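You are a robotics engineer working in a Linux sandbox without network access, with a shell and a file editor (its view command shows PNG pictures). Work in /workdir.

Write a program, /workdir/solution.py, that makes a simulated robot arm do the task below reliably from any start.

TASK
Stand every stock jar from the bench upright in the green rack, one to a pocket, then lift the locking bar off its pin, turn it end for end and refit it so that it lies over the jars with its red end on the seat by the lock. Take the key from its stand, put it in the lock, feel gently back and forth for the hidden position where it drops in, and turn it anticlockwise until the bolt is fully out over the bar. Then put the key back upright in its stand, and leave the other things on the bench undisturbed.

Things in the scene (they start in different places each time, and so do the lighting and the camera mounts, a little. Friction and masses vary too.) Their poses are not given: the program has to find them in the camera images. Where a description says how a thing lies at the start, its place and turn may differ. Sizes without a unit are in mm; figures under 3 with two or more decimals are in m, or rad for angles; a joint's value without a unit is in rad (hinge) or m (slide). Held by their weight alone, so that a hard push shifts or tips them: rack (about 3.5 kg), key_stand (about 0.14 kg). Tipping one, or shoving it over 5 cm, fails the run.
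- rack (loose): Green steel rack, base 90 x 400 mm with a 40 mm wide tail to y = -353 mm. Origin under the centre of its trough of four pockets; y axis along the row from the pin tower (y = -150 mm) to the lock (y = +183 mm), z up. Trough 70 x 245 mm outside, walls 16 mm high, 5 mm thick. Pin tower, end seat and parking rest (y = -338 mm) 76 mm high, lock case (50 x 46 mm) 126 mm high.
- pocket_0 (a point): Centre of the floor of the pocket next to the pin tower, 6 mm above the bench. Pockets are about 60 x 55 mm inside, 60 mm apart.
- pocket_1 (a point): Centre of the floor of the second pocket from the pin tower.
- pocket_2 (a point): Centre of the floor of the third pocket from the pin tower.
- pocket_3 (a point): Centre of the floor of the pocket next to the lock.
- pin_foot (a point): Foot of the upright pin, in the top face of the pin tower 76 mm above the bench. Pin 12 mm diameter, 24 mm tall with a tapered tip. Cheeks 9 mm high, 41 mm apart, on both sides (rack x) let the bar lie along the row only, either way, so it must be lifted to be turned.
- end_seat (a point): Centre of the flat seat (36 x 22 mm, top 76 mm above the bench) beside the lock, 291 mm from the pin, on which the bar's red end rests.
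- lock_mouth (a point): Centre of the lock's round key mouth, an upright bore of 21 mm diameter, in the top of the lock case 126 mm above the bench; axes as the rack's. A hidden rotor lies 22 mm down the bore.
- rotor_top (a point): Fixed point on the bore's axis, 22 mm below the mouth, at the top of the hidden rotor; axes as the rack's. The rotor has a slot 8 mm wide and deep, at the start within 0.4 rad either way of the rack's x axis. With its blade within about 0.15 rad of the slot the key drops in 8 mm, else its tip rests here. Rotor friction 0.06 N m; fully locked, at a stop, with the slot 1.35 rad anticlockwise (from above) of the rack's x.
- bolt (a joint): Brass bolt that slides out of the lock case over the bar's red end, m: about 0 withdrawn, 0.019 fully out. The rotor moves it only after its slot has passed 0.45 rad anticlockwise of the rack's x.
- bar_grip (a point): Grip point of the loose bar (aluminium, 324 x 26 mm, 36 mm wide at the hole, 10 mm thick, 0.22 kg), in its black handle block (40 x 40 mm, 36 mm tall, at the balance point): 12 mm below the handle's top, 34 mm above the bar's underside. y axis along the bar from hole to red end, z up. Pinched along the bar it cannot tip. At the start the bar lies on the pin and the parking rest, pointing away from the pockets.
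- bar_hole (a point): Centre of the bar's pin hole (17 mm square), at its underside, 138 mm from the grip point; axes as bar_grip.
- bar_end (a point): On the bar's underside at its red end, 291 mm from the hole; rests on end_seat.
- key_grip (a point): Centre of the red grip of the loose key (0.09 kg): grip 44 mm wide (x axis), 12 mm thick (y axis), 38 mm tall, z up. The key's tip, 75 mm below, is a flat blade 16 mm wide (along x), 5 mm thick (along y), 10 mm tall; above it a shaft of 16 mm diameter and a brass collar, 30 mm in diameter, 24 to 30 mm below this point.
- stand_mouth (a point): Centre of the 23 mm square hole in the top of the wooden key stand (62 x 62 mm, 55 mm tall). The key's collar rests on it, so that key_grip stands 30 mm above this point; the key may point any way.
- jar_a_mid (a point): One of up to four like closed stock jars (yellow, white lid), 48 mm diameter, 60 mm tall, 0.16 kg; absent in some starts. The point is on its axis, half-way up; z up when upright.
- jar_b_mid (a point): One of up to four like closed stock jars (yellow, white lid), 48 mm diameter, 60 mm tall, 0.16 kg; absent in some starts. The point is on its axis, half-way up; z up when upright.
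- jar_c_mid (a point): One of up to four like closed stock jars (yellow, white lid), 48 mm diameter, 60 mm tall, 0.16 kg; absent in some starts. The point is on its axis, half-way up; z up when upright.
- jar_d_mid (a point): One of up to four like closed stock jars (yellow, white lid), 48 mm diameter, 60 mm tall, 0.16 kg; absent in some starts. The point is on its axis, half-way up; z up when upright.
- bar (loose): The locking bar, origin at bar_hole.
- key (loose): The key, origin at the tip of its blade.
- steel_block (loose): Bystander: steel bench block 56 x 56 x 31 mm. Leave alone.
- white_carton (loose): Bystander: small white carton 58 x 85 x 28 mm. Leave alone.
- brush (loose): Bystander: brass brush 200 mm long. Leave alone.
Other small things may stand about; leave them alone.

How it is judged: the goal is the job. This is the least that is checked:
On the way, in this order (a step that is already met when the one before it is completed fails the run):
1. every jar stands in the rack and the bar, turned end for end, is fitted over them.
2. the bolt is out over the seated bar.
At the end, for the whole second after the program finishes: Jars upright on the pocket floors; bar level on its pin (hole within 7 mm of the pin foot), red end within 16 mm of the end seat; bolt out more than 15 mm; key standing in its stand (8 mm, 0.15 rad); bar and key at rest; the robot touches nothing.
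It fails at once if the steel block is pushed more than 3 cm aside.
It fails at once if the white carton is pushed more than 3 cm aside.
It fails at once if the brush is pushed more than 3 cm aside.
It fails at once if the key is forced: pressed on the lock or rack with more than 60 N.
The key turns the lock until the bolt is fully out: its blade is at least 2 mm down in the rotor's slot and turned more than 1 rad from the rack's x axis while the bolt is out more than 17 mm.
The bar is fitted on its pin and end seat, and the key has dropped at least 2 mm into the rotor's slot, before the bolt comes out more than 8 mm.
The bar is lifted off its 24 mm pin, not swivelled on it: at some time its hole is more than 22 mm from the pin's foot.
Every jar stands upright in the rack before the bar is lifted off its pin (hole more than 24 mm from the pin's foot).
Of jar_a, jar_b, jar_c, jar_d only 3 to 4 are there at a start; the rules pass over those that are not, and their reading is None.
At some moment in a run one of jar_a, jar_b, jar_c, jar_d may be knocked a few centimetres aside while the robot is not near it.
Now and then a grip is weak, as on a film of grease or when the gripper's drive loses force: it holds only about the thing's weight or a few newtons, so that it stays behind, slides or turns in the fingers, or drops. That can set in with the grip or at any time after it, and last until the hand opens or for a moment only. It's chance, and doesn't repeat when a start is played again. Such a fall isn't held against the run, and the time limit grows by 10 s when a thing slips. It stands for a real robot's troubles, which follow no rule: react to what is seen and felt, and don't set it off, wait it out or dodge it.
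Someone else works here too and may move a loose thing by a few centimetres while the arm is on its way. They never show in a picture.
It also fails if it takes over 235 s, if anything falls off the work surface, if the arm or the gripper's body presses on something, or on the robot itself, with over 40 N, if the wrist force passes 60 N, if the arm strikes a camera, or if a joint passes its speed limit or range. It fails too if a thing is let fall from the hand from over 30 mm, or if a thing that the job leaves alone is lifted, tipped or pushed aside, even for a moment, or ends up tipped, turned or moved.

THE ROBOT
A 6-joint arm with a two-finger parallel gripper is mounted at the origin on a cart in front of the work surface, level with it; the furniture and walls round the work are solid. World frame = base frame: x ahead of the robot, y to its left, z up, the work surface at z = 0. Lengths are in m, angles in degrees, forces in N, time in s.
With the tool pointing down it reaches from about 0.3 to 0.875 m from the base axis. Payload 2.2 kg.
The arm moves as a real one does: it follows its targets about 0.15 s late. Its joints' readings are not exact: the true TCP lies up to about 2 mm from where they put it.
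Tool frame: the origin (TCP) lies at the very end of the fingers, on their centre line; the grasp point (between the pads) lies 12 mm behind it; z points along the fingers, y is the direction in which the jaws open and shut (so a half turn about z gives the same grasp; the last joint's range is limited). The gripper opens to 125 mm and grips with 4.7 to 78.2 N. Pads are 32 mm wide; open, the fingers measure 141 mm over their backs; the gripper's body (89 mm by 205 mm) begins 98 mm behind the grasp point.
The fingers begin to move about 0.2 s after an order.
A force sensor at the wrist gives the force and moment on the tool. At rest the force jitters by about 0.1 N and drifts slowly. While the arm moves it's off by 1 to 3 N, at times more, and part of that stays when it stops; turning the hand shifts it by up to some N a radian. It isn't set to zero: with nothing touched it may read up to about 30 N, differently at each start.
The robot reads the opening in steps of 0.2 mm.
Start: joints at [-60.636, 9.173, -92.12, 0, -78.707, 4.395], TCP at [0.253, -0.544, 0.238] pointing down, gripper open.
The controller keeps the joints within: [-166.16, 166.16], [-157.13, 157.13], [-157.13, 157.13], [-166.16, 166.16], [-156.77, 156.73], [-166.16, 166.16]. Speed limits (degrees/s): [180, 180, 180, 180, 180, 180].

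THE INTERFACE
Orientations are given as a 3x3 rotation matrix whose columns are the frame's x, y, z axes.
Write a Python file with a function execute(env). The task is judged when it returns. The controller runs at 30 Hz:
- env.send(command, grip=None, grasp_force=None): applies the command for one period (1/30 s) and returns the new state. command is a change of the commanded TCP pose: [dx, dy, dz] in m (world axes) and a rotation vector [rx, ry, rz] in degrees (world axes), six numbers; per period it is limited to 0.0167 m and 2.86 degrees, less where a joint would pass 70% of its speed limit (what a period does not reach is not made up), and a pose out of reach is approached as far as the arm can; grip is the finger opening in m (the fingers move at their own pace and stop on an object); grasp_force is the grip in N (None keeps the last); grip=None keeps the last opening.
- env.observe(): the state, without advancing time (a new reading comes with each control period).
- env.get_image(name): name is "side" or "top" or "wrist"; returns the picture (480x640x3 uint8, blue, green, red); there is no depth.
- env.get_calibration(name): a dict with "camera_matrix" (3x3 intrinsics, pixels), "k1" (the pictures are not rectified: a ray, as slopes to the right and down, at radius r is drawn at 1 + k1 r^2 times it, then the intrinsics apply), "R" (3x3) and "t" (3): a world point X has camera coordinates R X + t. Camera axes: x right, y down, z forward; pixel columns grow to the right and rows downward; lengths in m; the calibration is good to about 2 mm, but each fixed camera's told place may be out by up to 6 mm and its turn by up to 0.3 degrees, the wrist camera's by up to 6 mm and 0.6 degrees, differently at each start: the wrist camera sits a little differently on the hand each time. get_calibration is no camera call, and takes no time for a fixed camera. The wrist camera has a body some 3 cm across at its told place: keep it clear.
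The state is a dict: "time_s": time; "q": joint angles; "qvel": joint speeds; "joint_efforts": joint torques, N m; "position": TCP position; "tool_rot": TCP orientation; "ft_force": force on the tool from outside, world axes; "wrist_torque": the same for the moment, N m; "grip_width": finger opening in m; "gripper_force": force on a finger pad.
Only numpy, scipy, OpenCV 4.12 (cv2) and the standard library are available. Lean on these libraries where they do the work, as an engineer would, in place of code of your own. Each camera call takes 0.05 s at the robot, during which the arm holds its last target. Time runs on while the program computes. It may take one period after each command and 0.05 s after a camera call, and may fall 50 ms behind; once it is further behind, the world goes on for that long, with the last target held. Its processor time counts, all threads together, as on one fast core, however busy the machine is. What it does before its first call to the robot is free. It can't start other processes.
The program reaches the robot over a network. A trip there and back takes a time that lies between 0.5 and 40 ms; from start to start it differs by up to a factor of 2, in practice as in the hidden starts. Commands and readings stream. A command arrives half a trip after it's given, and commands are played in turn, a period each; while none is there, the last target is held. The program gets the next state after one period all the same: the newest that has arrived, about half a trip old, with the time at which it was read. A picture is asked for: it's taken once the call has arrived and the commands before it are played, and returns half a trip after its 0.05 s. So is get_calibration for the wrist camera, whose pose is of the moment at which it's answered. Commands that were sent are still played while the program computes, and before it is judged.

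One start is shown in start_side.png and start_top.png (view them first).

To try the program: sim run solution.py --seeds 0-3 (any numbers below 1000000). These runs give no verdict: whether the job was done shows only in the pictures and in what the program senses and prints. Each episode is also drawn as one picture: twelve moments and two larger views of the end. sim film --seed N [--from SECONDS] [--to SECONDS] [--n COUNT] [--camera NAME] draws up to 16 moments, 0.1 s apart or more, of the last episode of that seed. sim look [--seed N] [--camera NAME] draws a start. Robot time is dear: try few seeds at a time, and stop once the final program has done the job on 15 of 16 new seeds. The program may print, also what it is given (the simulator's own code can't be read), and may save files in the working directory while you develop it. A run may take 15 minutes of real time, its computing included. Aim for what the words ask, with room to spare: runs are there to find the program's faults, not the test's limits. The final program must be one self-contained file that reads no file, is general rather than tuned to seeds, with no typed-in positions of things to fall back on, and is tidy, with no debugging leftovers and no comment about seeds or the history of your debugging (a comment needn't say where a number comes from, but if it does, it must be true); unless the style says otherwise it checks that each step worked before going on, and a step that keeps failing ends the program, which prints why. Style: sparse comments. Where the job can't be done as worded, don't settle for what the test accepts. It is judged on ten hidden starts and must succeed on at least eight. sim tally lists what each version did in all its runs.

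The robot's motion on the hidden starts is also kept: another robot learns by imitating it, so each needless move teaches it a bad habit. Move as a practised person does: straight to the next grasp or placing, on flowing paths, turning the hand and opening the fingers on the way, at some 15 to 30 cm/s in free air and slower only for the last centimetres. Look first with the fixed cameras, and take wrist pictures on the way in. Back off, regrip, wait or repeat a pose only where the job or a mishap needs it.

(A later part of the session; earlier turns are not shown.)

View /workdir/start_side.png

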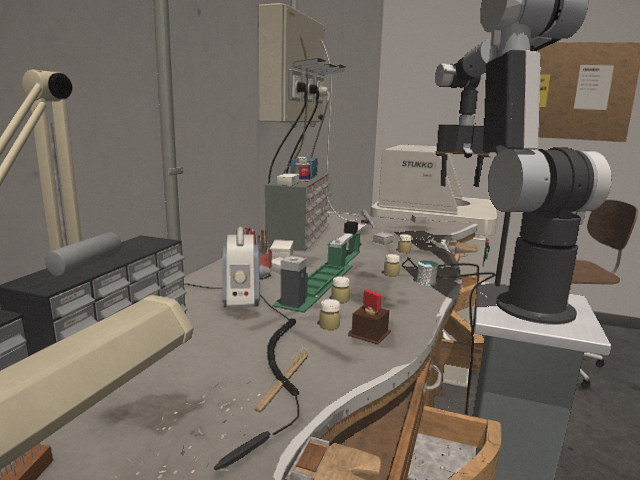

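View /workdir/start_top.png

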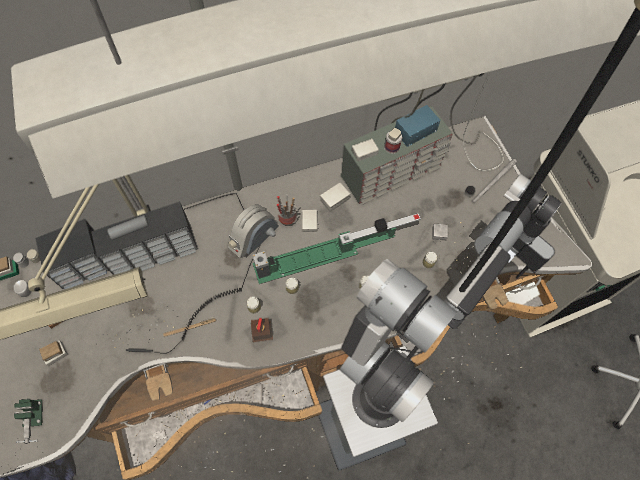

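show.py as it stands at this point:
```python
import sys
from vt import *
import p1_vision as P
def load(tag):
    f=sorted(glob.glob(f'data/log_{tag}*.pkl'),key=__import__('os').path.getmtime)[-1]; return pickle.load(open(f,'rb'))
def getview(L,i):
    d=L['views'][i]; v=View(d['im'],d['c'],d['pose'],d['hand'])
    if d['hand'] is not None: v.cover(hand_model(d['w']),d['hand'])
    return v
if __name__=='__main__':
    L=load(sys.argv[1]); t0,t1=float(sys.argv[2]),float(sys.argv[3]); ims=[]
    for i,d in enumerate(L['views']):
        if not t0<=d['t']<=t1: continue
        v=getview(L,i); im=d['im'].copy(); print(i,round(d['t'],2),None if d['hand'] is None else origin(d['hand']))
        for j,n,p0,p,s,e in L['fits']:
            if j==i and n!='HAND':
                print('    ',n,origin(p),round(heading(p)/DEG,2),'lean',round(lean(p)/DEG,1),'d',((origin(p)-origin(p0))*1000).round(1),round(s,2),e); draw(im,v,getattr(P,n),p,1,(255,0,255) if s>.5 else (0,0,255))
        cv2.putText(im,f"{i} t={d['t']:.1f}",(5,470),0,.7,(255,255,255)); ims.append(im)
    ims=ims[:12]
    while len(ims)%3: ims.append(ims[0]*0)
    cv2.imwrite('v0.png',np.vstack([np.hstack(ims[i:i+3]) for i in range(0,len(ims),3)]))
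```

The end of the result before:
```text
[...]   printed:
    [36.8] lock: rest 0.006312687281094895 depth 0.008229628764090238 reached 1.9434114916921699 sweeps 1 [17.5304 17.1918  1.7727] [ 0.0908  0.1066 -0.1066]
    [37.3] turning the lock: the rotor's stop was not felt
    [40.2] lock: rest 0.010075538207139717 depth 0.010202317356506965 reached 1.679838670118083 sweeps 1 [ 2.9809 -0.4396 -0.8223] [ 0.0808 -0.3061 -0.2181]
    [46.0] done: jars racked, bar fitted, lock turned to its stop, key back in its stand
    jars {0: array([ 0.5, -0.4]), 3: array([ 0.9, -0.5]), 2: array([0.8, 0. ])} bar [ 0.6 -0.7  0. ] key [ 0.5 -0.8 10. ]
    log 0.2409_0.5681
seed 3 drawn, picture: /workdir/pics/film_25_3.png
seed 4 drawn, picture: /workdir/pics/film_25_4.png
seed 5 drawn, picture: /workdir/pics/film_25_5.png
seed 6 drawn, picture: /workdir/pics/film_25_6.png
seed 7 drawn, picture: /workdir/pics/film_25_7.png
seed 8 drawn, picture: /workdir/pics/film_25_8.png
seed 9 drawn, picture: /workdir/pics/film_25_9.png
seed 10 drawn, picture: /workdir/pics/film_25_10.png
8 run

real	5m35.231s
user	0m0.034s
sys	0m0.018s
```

```bash
cd /workdir; cat > turn.py <<'E'
from show import *
for tag,t1 in [a.split(':') for a in sys.argv[1:]]:
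    L=load(tag); t1=float(t1); print(tag)
    rk=[f[3] for f in L['fits'] if f[1]=='RACK' and L['views'][f[0]]['t']<t1][-1]
    for s,tg,tr,f,o in L['states'][::3]:
        if t1-3.6<s['time_s']<t1+.5:
            H=toolpose(s); print(' %.1f ang %.2f cmd %.2f'%(s['time_s'],heading(H)-heading(rk),tg[3]-heading(rk)),(apply(inverse(rk),origin(H))*1000-(0,183,156)).round(1),'F',f[0].round(1),'M',f[1].round(2),round(s['grip_width']*1000,1),round(s['gripper_force']))
E
python3 turn.py 0.2286:37.5 0.2409:36.8 0.2204:43.3 0.1989:41.7
```

```text
0.2286
 33.9 ang -0.30 cmd -0.29 [0.4 0.1 7.5] F [-0.3 -0.2  3.9] M [-0.09  0.22 -0.01] 11.8 50
 34.0 ang -0.29 cmd -0.26 [0.6 0.2 7.4] F [-0.5 -0.8  6.2] M [-0.1   0.29 -0.  ] 11.8 50
 34.1 ang -0.26 cmd -0.22 [0.8 0.2 7.3] F [ 0.5 -0.5  5.6] M [-0.04  0.12 -0.01] 11.8 50
 34.2 ang -0.23 cmd -0.19 [0.9 0.3 7.3] F [ 0.5 -0.2  5. ] M [0.01 0.02 0.  ] 11.8 50
 34.3 ang -0.20 cmd -0.15 [0.9 0.3 7.3] F [ 0.7 -0.3  4.2] M [ 0.03 -0.02 -0.01] 11.8 50
 34.4 ang -0.16 cmd -0.12 [0.7 0.2 7.2] F [ 0.3 -0.   3.3] M [ 0.08 -0.13 -0.  ] 11.8 50
 34.5 ang -0.13 cmd -0.08 [ 0.3 -0.   7.2] F [0.5 0.3 3.2] M [ 0.06 -0.12 -0.  ] 11.8 50
 34.6 ang -0.09 cmd -0.05 [-0.1 -0.1  7. ] F [ 0.7 -0.   1.7] M [ 0.18 -0.06 -0.  ] 11.8 50
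 34.7 ang -0.06 cmd -0.01 [-0.5 -0.3  6.6] F [ 0.2 -0.5 -0.3] M [0.06 0.   0.  ] 11.8 50
 34.8 ang -0.02 cmd 0.02 [-0.4 -0.2  6.8] F [ 0.3 -0.4  0.3] M [-0.   -0.02 -0.  ] 11.8 50
 34.9 ang 0.01 cmd 0.06 [-0.5 -0.3  6.7] F [ 0.3 -0.8  0.5] M [-0.02  0.02 -0.01] 11.8 50
 35.0 ang 0.05 cmd 0.09 [ 0.  -0.1  6.3] F [ 0.3 -0.2  0.1] M [-0.01 -0.02 -0.01] 11.8 50
 35.1 ang 0.08 cmd 0.13 [-0.2 -0.1  5.1] F [-0.  -1.2  0.3] M [-0.01 -0.01 -0.01] 11.8 50
 35.2 ang 0.12 cmd 0.17 [-0.2 -0.1  4. ] F [ 0.1 -1.5 -0.3] M [-0.   -0.   -0.02] 11.8 50
 35.3 ang 0.16 cmd 0.23 [-0.2 -0.1  2.9] F [ 0.2 -1.1  0.6] M [-0.02 -0.   -0.01] 11.8 50
 35.4 ang 0.21 cmd 0.31 [-0.1 -0.2  1.8] F [-0.3 -0.8  0.4] M [-0.   -0.02 -0.  ] 11.8 50
 35.5 ang 0.28 cmd 0.39 [-0.2 -0.2  0.7] F [-0.5 -1.   0.1] M [-0.   -0.02 -0.01] 11.8 50
 35.6 ang 0.36 cmd 0.47 [-0.2 -0.2 -0.2] F [-0.8 -2.2  3.5] M [-0.01  0.1  -0.01] 11.8 50
 35.7 ang 0.44 cmd 0.55 [ 0.3 -0.2 -0.2] F [ 0.4 -2.9  4.9] M [-0.18  0.06 -0.08] 11.8 50
 35.8 ang 0.52 cmd 0.63 [ 0.3 -0.2 -0.3] F [ 0.2 -2.8  5.1] M [-0.25  0.07 -0.09] 11.8 50
 35.9 ang 0.60 cmd 0.71 [ 0.4 -0.2 -0.2] F [-0.2 -1.9  4.7] M [-0.27  0.06 -0.08] 11.8 50
 36.0 ang 0.68 cmd 0.79 [ 0.4 -0.2 -0.2] F [ 0.5 -2.8  4.8] M [-0.24  0.07 -0.08] 11.8 50
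 36.1 ang 0.76 cmd 0.87 [ 0.4 -0.2 -0.2] F [ 0.4 -2.2  4.7] M [-0.2  -0.01 -0.11] 11.8 50
 36.2 ang 0.84 cmd 0.95 [ 0.3 -0.2 -0.2] F [ 1.7 -2.6  2.4] M [-0.08 -0.28 -0.1 ] 11.8 50
 36.3 ang 0.92 cmd 1.03 [ 0.3 -0.1 -0.2] F [ 2.7 -2.6  1.2] M [-0.03 -0.4  -0.1 ] 11.8 50
 36.4 ang 1.00 cmd 1.11 [ 0.3 -0.2 -0.2] F [ 1.6 -3.4  1.2] M [-0.02 -0.4  -0.09] 11.8 50
 36.5 ang 1.08 cmd 1.19 [ 0.3 -0.2 -0.2] F [ 2.2 -3.9  1.3] M [-0.02 -0.41 -0.09] 11.8 50
 36.6 ang 1.16 cmd 1.27 [ 0.3 -0.2 -0.2] F [ 0.9 -2.7  1.7] M [-0.01 -0.42 -0.11] 11.8 50
 36.7 ang 1.24 cmd 1.35 [ 0.3 -0.1 -0.2] F [ 1.7 -3.   2.1] M [-0.03 -0.34 -0.1 ] 11.8 50
 36.8 ang 1.32 cmd 1.43 [ 0.4 -0.1 -0.2] F [ 1.6 -3.6  3.8] M [-0.1  -0.15 -0.11] 11.8 50
 36.9 ang 1.40 cmd 1.50 [ 0.4 -0.1 -0.2] F [ 1.3 -4.1  4.3] M [-0.09 -0.1  -0.09] 11.8 50
 37.0 ang 1.47 cmd 1.54 [ 0.4 -0.1 -0.2] F [ 2.  -4.1  4.1] M [-0.09 -0.1  -0.1 ] 11.8 50
 37.1 ang 1.52 cmd 1.58 [ 0.4 -0.1 -0.2] F [ 3.  -3.8  3.8] M [-0.1  -0.09 -0.09] 11.8 50
 37.2 ang 1.56 cmd 1.61 [ 0.4 -0.1 -0.2] F [ 2.3 -3.5  3.9] M [-0.08 -0.1  -0.1 ] 11.8 50
 37.3 ang 1.60 cmd 1.65 [ 0.4 -0.1 -0.2] F [ 2.9 -3.   4.6] M [-0.07 -0.09 -0.09] 11.8 50
 37.4 ang 1.63 cmd 1.68 [ 0.4 -0.1 -0.2] F [ 2.9 -3.5  4.2] M [-0.02 -0.16 -0.16] 11.8 50
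 37.5 ang 1.67 cmd 1.70 [ 0.4 -0.1 -0.2] F [ 3.7 -3.5  3.3] M [ 0.01 -0.33 -0.22] 11.8 50
 37.6 ang 1.68 cmd 1.64 [ 0.3 -0.2 -0.2] F [ 4.5 -3.3 -1. ] M [ 0.09 -0.66 -0.21] 11.8 50
 37.7 ang 1.65 cmd 1.56 [ 0.2 -0.2 -0.1] F [ 4.5 -3.6 -2.5] M [ 0.1  -0.84 -0.12] 11.8 50
 37.8 ang 1.59 cmd 1.54 [ 0.2 -0.4  0.5] F [ 4.3 -3.8 -0.3] M [-0.07 -0.66 -0.06] 11.8 50
 37.9 ang 1.56 cmd 1.54 [-0.  -0.5  1.7] F [ 4.9 -3.4 -1.6] M [-0.08 -0.78 -0.04] 11.8 50
0.2409
 33.3 ang -0.26 cmd -0.18 [ 0.3 -0.  -0.4] F [-0.4  0.2  4.3] M [0.02 0.13 0.01] 11.8 50
 33.4 ang -0.20 cmd -0.10 [ 0.7  0.  -0.4] F [0.5 0.3 4.8] M [-0.01  0.08  0.03] 11.8 50
 33.5 ang -0.13 cmd -0.02 [ 0.8  0.1 -0.4] F [ 2.4 -0.1  4.8] M [0.02 0.04 0.06] 11.8 50
 33.6 ang -0.05 cmd 0.06 [ 0.8  0.1 -0.4] F [ 3.1 -0.8  4. ] M [0.02 0.05 0.11] 11.8 50
 33.7 ang 0.03 cmd 0.14 [ 0.8  0.1 -0.4] F [ 4.1 -0.8  4.7] M [0.02 0.08 0.11] 11.8 50
 33.8 ang 0.11 cmd 0.22 [ 0.7  0.  -0.4] F [ 4.8 -0.9  4. ] M [-0.01  0.08  0.16] 11.8 50
 33.9 ang 0.19 cmd 0.30 [ 0.6 -0.2 -0.4] F [ 7.  -1.3  2.8] M [-0.11 -0.01  0.14] 11.8 50
 34.0 ang 0.27 cmd 0.38 [ 0.5 -0.2 -0.3] F [ 7.5 -0.2  2.3] M [-0.08 -0.12  0.17] 11.8 50
 34.1 ang 0.35 cmd 0.46 [ 0.6 -0.2 -0.3] F [ 9.9 -1.   2.4] M [-0.1  -0.13  0.21] 11.8 50
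 34.2 ang 0.43 cmd 0.54 [ 0.6 -0.2 -0.3] F [9.5 0.1 2.7] M [-0.1  -0.13  0.26] 11.8 50
 34.3 ang 0.51 cmd 0.62 [ 0.6 -0.1 -0.3] F [10.7  0.7  3.1] M [-0.07 -0.11  0.28] 11.8 50
 34.4 ang 0.59 cmd 0.70 [ 0.6 -0.1 -0.3] F [11.2  0.7  2.8] M [-0.05 -0.1   0.31] 11.8 50
 34.5 ang 0.67 cmd 0.78 [ 0.6 -0.1 -0.3] F [12.2  2.2  2.9] M [-0.03 -0.08  0.37] 11.8 50
 34.6 ang 0.75 cmd 0.86 [ 0.6 -0.1 -0.3] F [13.   2.5  2.7] M [-0.04 -0.06  0.38] 11.8 50
 34.7 ang 0.83 cmd 0.94 [ 0.6 -0.  -0.3] F [14.1  2.8  1.7] M [-0.03 -0.05  0.41] 11.8 50
 34.8 ang 0.91 cmd 1.02 [ 0.6 -0.  -0.3] F [15.1  4.   2. ] M [-0.02 -0.02  0.45] 11.8 50
 34.9 ang 0.99 cmd 1.10 [ 0.6  0.  -0.3] F [15.5  3.5  2. ] M [-0.01 -0.02  0.49] 11.8 50
 35.0 ang 1.07 cmd 1.18 [ 0.6  0.  -0.3] F [15.8  6.   2. ] M [-0.01  0.    0.51] 11.8 50
 35.1 ang 1.15 cmd 1.26 [ 0.6  0.  -0.3] F [16.2  6.4  2.5] M [0.01 0.02 0.54] 11.8 50
 35.2 ang 1.23 cmd 1.34 [ 0.6  0.1 -0.3] F [15.3  7.   2.9] M [-0.03  0.13  0.57] 11.8 50
 35.3 ang 1.31 cmd 1.42 [ 0.6  0.1 -0.4] F [17.3  8.3  3.2] M [-0.05  0.21  0.59] 11.8 50
 35.4 ang 1.39 cmd 1.50 [ 0.6  0.1 -0.4] F [17.6 10.   2.7] M [-0.06  0.27  0.62] 11.8 50
 35.5 ang 1.46 cmd 1.55 [ 0.6  0.1 -0.3] F [17.1 10.6  3. ] M [-0.06  0.3   0.61] 11.8 50
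 35.6 ang 1.52 cmd 1.58 [ 0.6  0.1 -0.4] F [17.6 10.7  3.2] M [-0.08  0.34  0.65] 11.8 50
 35.7 ang 1.56 cmd 1.62 [ 0.6  0.2 -0.3] F [17.1 12.1  3.1] M [-0.09  0.36  0.66] 11.8 50
 35.8 ang 1.60 cmd 1.65 [ 0.5  0.2 -0.3] F [17.4 12.2  2.5] M [-0.08  0.36  0.66] 11.8 50
 35.9 ang 1.64 cmd 1.69 [ 0.6  0.1 -0.3] F [17.4 12.   2.7] M [-0.11  0.36  0.59] 11.8 50
 36.0 ang 1.67 cmd 1.72 [ 0.5  0.  -0.4] F [17.  12.7  4.2] M [-0.18  0.32  0.51] 11.8 50
 36.1 ang 1.70 cmd 1.76 [ 0.6 -0.  -0.4] F [17.3 13.4  4.2] M [-0.22  0.32  0.46] 11.8 50
 36.2 ang 1.74 cmd 1.79 [ 0.5 -0.  -0.4] F [17.1 13.6  4.8] M [-0.26  0.31  0.36] 11.8 50
 36.3 ang 1.77 cmd 1.83 [ 0.6  0.  -0.4] F [16.3 14.4  3.8] M [-0.24  0.27  0.27] 11.8 50
 36.4 ang 1.81 cmd 1.86 [ 0.5 -0.1 -0.4] F [17.3 14.7  2.4] M [-0.32  0.2   0.21] 11.8 50
 36.5 ang 1.84 cmd 1.90 [ 0.5  0.  -0.3] F [17.5 14.9  1.5] M [-0.22  0.17  0.15] 11.8 50
 36.6 ang 1.87 cmd 1.93 [ 0.6  0.1 -0.3] F [17.1 15.8  2. ] M [-0.15  0.16  0.03] 11.8 50
 36.7 ang 1.91 cmd 1.97 [ 0.6  0.3 -0.3] F [17.6 16.7  2.1] M [-0.02  0.1   0.02] 11.8 50
 36.8 ang 1.94 cmd 2.00 [ 0.6  0.4 -0.3] F [17.5 17.2  1.8] M [ 0.09  0.11 -0.11] 11.8 50
 36.9 ang 1.97 cmd 1.96 [ 0.6  0.4 -0.3] F [16.7 17.8  3.2] M [ 0.12  0.17 -0.14] 11.8 50
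 37.0 ang 1.95 cmd 1.87 [ 0.6  0.4 -0.3] F [17.2 17.4  4. ] M [0.14 0.11 0.07] 11.8 50
 37.1 ang 1.90 cmd 1.82 [ 0.6  0.3 -0.4] F [17.5 16.1  3.9] M [0.12 0.13 0.29] 11.8 50
 37.2 ang 1.85 cmd 1.82 [ 0.6  0.1 -0.4] F [17.1 15.6  4.2] M [-0.01  0.17  0.25] 11.8 50
 37.3 ang 1.84 cmd 1.82 [ 0.3 -0.1 -0.5] F [16.5 14.4  1.9] M [-0.33  0.31  0.76] 15.0 0
0.2204
 39.7 ang -0.30 cmd -0.30 [ 0.7  0.  40.9] F [-0.1  0.3 -0.2] M [ 0.01 -0.   -0.  ] 11.8 50
 39.8 ang -0.30 cmd -0.30 [ 0.5  0.1 35.9] F [-0.5 -0.4 -0.6] M [ 0.01 -0.    0.  ] 11.8 50
 39.9 ang -0.30 cmd -0.30 [-0.4 -0.2 30.2] F [-0.  -0.4 -1.1] M [-0.01  0.01  0.  ] 11.8 50
 40.0 ang -0.30 cmd -0.30 [-0.2 -0.1 26.9] F [ 0.   0.3 -0.2] M [ 0.    0.   -0.01] 11.8 50
 40.1 ang -0.30 cmd -0.30 [ 0.2  0.  24.2] F [ 0.   0.1 -0.1] M [ 0.01 -0.01  0.01] 11.8 50
 40.2 ang -0.30 cmd -0.30 [ 0.2  0.  21.2] F [-0.4  0.2 -0.4] M [-0.01  0.   -0.01] 11.8 50
 40.3 ang -0.30 cmd -0.30 [ 0.1  0.  18.1] F [-0.1 -0.3  0.7] M [-0.    0.   -0.01] 11.8 50
 40.4 ang -0.30 cmd -0.30 [ 0.1 -0.  15.3] F [ 0.2 -0.1  0.2] M [0.01 0.01 0.  ] 11.8 50
 40.5 ang -0.30 cmd -0.30 [ 0.1 -0.1 13. ] F [-0.2 -0.3 -0.2] M [0.01 0.   0.  ] 11.8 50
 40.6 ang -0.30 cmd -0.30 [-0.  -0.1 11.5] F [ 0.2 -0.3 -0.5] M [0.01 0.01 0.01] 11.8 50
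 40.7 ang -0.30 cmd -0.30 [ 0.  -0.  11.1] F [ 0.3 -0.4 -0.5] M [-0.01  0.   -0.  ] 11.8 50
 40.8 ang -0.30 cmd -0.30 [ 0.4  0.1 11. ] F [ 0.  -0.2  0.1] M [ 0.01 -0.   -0.  ] 11.8 50
 40.9 ang -0.30 cmd -0.30 [ 0.3  0.  10. ] F [-0.1 -0.  -0.6] M [-0.    0.01 -0.  ] 11.8 50
 41.0 ang -0.30 cmd -0.30 [ 0.1 -0.   8.6] F [-0.1  0.  -0.3] M [0.02 0.01 0.  ] 11.8 50
 41.1 ang -0.30 cmd -0.30 [ 0.2 -0.2  7.4] F [-0.2 -0.  -0.3] M [-0.01 -0.   -0.01] 11.8 50
 41.2 ang -0.30 cmd -0.30 [ 0.1 -0.2  6.2] F [0.  0.1 0.2] M [-0.    0.02  0.  ] 11.8 50
 41.3 ang -0.30 cmd -0.30 [ 0.1 -0.2  5. ] F [-0.2 -0.1 -0. ] M [ 0.01  0.01 -0.  ] 11.8 50
 41.4 ang -0.30 cmd -0.30 [ 0.2 -0.2  3.9] F [-0.1  0.1 -0.3] M [ 0.   -0.    0.01] 11.8 50
 41.5 ang -0.30 cmd -0.30 [ 0.2 -0.2  2.7] F [ 0.3 -0.1 -0.2] M [-0.    0.01  0.  ] 11.8 50
 41.6 ang -0.30 cmd -0.30 [ 0.2 -0.2  1.5] F [ 0.  -0.2 -0.1] M [0.01 0.01 0.01] 11.8 50
 41.7 ang -0.30 cmd -0.28 [ 0.2 -0.2  0.3] F [-0.3 -0.6 -0.3] M [ 0.02  0.01 -0.  ] 11.8 50
 41.8 ang -0.28 cmd -0.23 [ 0.2 -0.3 -0.6] F [-0.4 -0.   3.2] M [-0.02  0.18  0.  ] 11.8 50
 41.9 ang -0.24 cmd -0.15 [ 0.9 -0.1 -0.6] F [-0.6  0.1  5.5] M [-0.02  0.16 -0.01] 11.8 50
 42.0 ang -0.18 cmd -0.07 [ 1.1 -0.2 -0.6] F [-0.6 -0.3  5.8] M [-0.18  0.03 -0.03] 11.8 50
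 42.1 ang -0.10 cmd 0.01 [ 1.1 -0.2 -0.6] F [-0.8  0.8  4.6] M [-0.27  0.01 -0.08] 11.8 50
 42.2 ang -0.02 cmd 0.09 [ 1.2 -0.2 -0.6] F [-0.9  1.   4.9] M [-0.2  -0.01 -0.09] 11.8 50
 42.3 ang 0.05 cmd 0.17 [ 1.1 -0.2 -0.6] F [-0.4  1.5  4. ] M [-0.08 -0.21 -0.09] 11.8 50
 42.4 ang 0.13 cmd 0.25 [ 1.1 -0.1 -0.6] F [-0.1  2.9  1.4] M [ 0.03 -0.45 -0.1 ] 11.8 50
 42.5 ang 0.21 cmd 0.33 [ 1.1 -0.1 -0.6] F [0.3 3.1 1.4] M [ 0.07 -0.49 -0.11] 11.8 50
 42.6 ang 0.29 cmd 0.41 [ 1.1  0.  -0.6] F [-1.1  4.   2.4] M [ 0.14 -0.49 -0.12] 11.8 50
 42.7 ang 0.37 cmd 0.49 [ 1.1  0.1 -0.6] F [-0.8  3.6  1.1] M [ 0.2  -0.49 -0.13] 11.8 50
 42.8 ang 0.45 cmd 0.57 [ 1.1  0.1 -0.6] F [-1.1  4.6  2.4] M [ 0.24 -0.45 -0.14] 11.8 50
 42.9 ang 0.53 cmd 0.65 [ 1.2  0.2 -0.6] F [-2.6  5.3  4.2] M [ 0.28 -0.27 -0.15] 11.8 50
 43.0 ang 0.61 cmd 0.73 [ 1.2  0.2 -0.6] F [-4.1  6.   5.8] M [ 0.33 -0.19 -0.16] 11.8 50
 43.1 ang 0.69 cmd 0.81 [ 1.2  0.3 -0.7] F [-4.7  5.2  3.3] M [ 0.36 -0.15 -0.16] 11.8 50
 43.2 ang 0.77 cmd 0.89 [ 1.2  0.4 -0.6] F [-4.4  4.9  3.6] M [ 0.36 -0.1  -0.18] 11.8 50
 43.3 ang 0.85 cmd 0.97 [ 1.2  0.4 -0.6] F [-5.1  6.9  3.3] M [ 0.39 -0.09 -0.2 ] 11.8 50
 43.4 ang 0.93 cmd 0.96 [ 1.1  0.5 -0.6] F [-5.5  6.7  2.4] M [ 0.47 -0.14 -0.18] 11.8 50
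 43.5 ang 0.94 cmd 0.86 [ 1.1  0.5 -0.6] F [-6.   6.3  0.8] M [ 0.47 -0.31 -0.18] 11.8 50
 43.6 ang 0.88 cmd 0.77 [ 0.3 -0.2 -0.6] F [-6.   5.6  1.4] M [ 0.02 -0.06 -0.12] 11.8 50
 43.7 ang 0.80 cmd 0.70 [ 0.2 -0.2 -0.6] F [-5.8  4.6  1.4] M [-0.02 -0.06 -0.11] 11.8 50
0.1989
 38.2 ang -0.15 cmd -0.11 [0.7 0.3 6.9] F [1.  1.5 2.8] M [ 0.18 -0.09 -0.  ] 11.8 50
 38.3 ang -0.12 cmd -0.07 [0.6 0.1 6.9] F [1.8 1.2 0.7] M [ 0.01 -0.11  0.01] 11.8 50
 38.4 ang -0.08 cmd -0.04 [-0.1 -0.2  6.2] F [ 0.5  0.8 -0.1] M [ 0.03 -0.02 -0.  ] 11.8 50
 38.5 ang -0.05 cmd -0.00 [ 0.3 -0.1  6.7] F [1.6 1.4 0.6] M [ 0.07 -0.06 -0.  ] 11.8 50
 38.6 ang -0.01 cmd 0.03 [-0.2 -0.2  6. ] F [1.  1.8 0. ] M [ 0.07 -0.03  0.01] 11.8 50
 38.7 ang 0.02 cmd 0.07 [-0.2 -0.3  5. ] F [1.9 2.3 0.4] M [ 0.06 -0.05  0.01] 11.8 50
 38.8 ang 0.06 cmd 0.11 [-0.2 -0.3  3.9] F [2.1 2.4 0.4] M [ 0.08 -0.04  0.01] 11.8 50
 38.9 ang 0.10 cmd 0.17 [-0.2 -0.3  2.8] F [2.5 2.7 0.4] M [ 0.1  -0.05 -0.  ] 11.8 50
 39.0 ang 0.15 cmd 0.25 [-0.2 -0.3  1.8] F [ 1.4  3.5 -0.4] M [ 0.1  -0.06  0.01] 11.8 50
 39.1 ang 0.23 cmd 0.33 [-0.2 -0.3  0.7] F [1.7 4.6 0.2] M [ 0.11 -0.07  0.03] 11.8 50
 39.2 ang 0.30 cmd 0.41 [-0.2 -0.3 -0.3] F [1.  4.9 5.5] M [0.18 0.03 0.03] 11.8 50
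 39.3 ang 0.38 cmd 0.49 [ 0.4 -0.2 -0.3] F [1.5 5.4 4.3] M [ 0.05 -0.02  0.  ] 11.8 50
 39.4 ang 0.46 cmd 0.57 [ 0.4 -0.2 -0.3] F [2.4 5.2 4.3] M [ 0.   -0.04 -0.01] 11.8 50
 39.5 ang 0.54 cmd 0.65 [ 0.4 -0.2 -0.3] F [2.9 6.4 4.9] M [ 0.05 -0.03  0.01] 11.8 50
 39.6 ang 0.62 cmd 0.73 [ 0.4 -0.2 -0.3] F [3.  6.5 4. ] M [ 0.08 -0.03  0.02] 11.8 50
 39.7 ang 0.70 cmd 0.81 [ 0.5 -0.2 -0.3] F [2.3 7.  3.7] M [ 0.13 -0.04  0.04] 11.8 50
 39.8 ang 0.78 cmd 0.89 [ 0.5 -0.2 -0.3] F [1.8 7.7 3.6] M [ 0.16 -0.05  0.04] 11.8 50
 39.9 ang 0.86 cmd 0.97 [ 0.5 -0.2 -0.3] F [0.9 8.6 4.3] M [ 0.22 -0.15  0.07] 11.8 50
 40.0 ang 0.94 cmd 1.05 [ 0.5 -0.2 -0.2] F [3.  9.3 2.1] M [ 0.29 -0.28  0.08] 11.8 50
 40.1 ang 1.02 cmd 1.13 [ 0.4 -0.2 -0.3] F [2.5 9.8 2.6] M [ 0.32 -0.32  0.12] 11.8 50
 40.2 ang 1.10 cmd 1.21 [ 0.4 -0.2 -0.3] F [ 1.6 10.1  3.2] M [ 0.35 -0.33  0.12] 11.8 50
 40.3 ang 1.18 cmd 1.29 [ 0.5 -0.2 -0.2] F [ 1.6 10.7  3. ] M [ 0.36 -0.33  0.16] 11.8 50
 40.4 ang 1.26 cmd 1.37 [ 0.5 -0.2 -0.3] F [ 1.1 11.4  1.3] M [ 0.39 -0.32  0.18] 11.8 50
 40.5 ang 1.34 cmd 1.45 [ 0.5 -0.1 -0.2] F [ 0.7 11.7  2. ] M [ 0.42 -0.32  0.21] 11.8 50
 40.6 ang 1.42 cmd 1.51 [ 0.5 -0.1 -0.3] F [ 0.8 12.   2.3] M [ 0.42 -0.29  0.22] 11.8 50
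 40.7 ang 1.48 cmd 1.55 [ 0.5 -0.1 -0.3] F [-0.  12.8  2.6] M [ 0.45 -0.3   0.25] 11.8 50
 40.8 ang 1.53 cmd 1.58 [ 0.5 -0.1 -0.3] F [-0.1 12.4  1.7] M [ 0.46 -0.29  0.27] 11.8 50
 40.9 ang 1.57 cmd 1.62 [ 0.5 -0.1 -0.3] F [-0.  13.3  2.7] M [ 0.47 -0.29  0.27] 11.8 50
 41.0 ang 1.60 cmd 1.65 [ 0.5 -0.1 -0.3] F [-0.5 13.1  3.1] M [ 0.47 -0.24  0.27] 11.8 50
 41.1 ang 1.64 cmd 1.69 [ 0.5 -0.2 -0.3] F [-1.1 13.4  3.2] M [ 0.44 -0.19  0.22] 11.8 50
 41.2 ang 1.67 cmd 1.72 [ 0.6 -0.2 -0.3] F [-1.3 13.2  3.7] M [ 0.41 -0.19  0.14] 11.8 50
 41.3 ang 1.71 cmd 1.76 [ 0.5 -0.2 -0.3] F [-1.5 12.9  3.8] M [ 0.42 -0.18  0.07] 11.8 50
 41.4 ang 1.74 cmd 1.79 [ 0.5 -0.2 -0.3] F [-1.7 14.   3.6] M [ 0.41 -0.19  0.  ] 11.8 50
 41.5 ang 1.78 cmd 1.83 [ 0.6 -0.3 -0.3] F [-2.4 13.2  4. ] M [ 0.37 -0.16 -0.08] 11.8 50
 41.6 ang 1.81 cmd 1.86 [ 0.6 -0.2 -0.3] F [-2.8 14.   3.4] M [ 0.35 -0.1  -0.12] 11.8 50
 41.7 ang 1.84 cmd 1.90 [ 0.6 -0.2 -0.2] F [-2.6 13.5  2.9] M [ 0.38 -0.11 -0.23] 11.8 50
 41.8 ang 1.87 cmd 1.85 [ 0.6 -0.  -0.3] F [-3.  14.3  2.3] M [ 0.46 -0.15 -0.19] 11.8 50
 41.9 ang 1.85 cmd 1.77 [ 0.6  0.  -0.2] F [-2.3 14.6 -0.3] M [ 0.55 -0.29 -0.02] 11.8 50
 42.0 ang 1.79 cmd 1.72 [ 0.6 -0.2 -0.2] F [-2.5 13.7 -0.4] M [ 0.43 -0.29  0.04] 11.8 50
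 42.1 ang 1.75 cmd 1.72 [ 0.5 -0.2 -0.2] F [-1.3 13.4 -2.3] M [ 0.45 -0.56  0.1 ] 11.8 50
 42.2 ang 1.73 cmd 1.72 [-0.2 -0.4  0.8] F [ 1.6 13.9 -8.8] M [ 0.52 -1.16  0.13] 11.8 50
```

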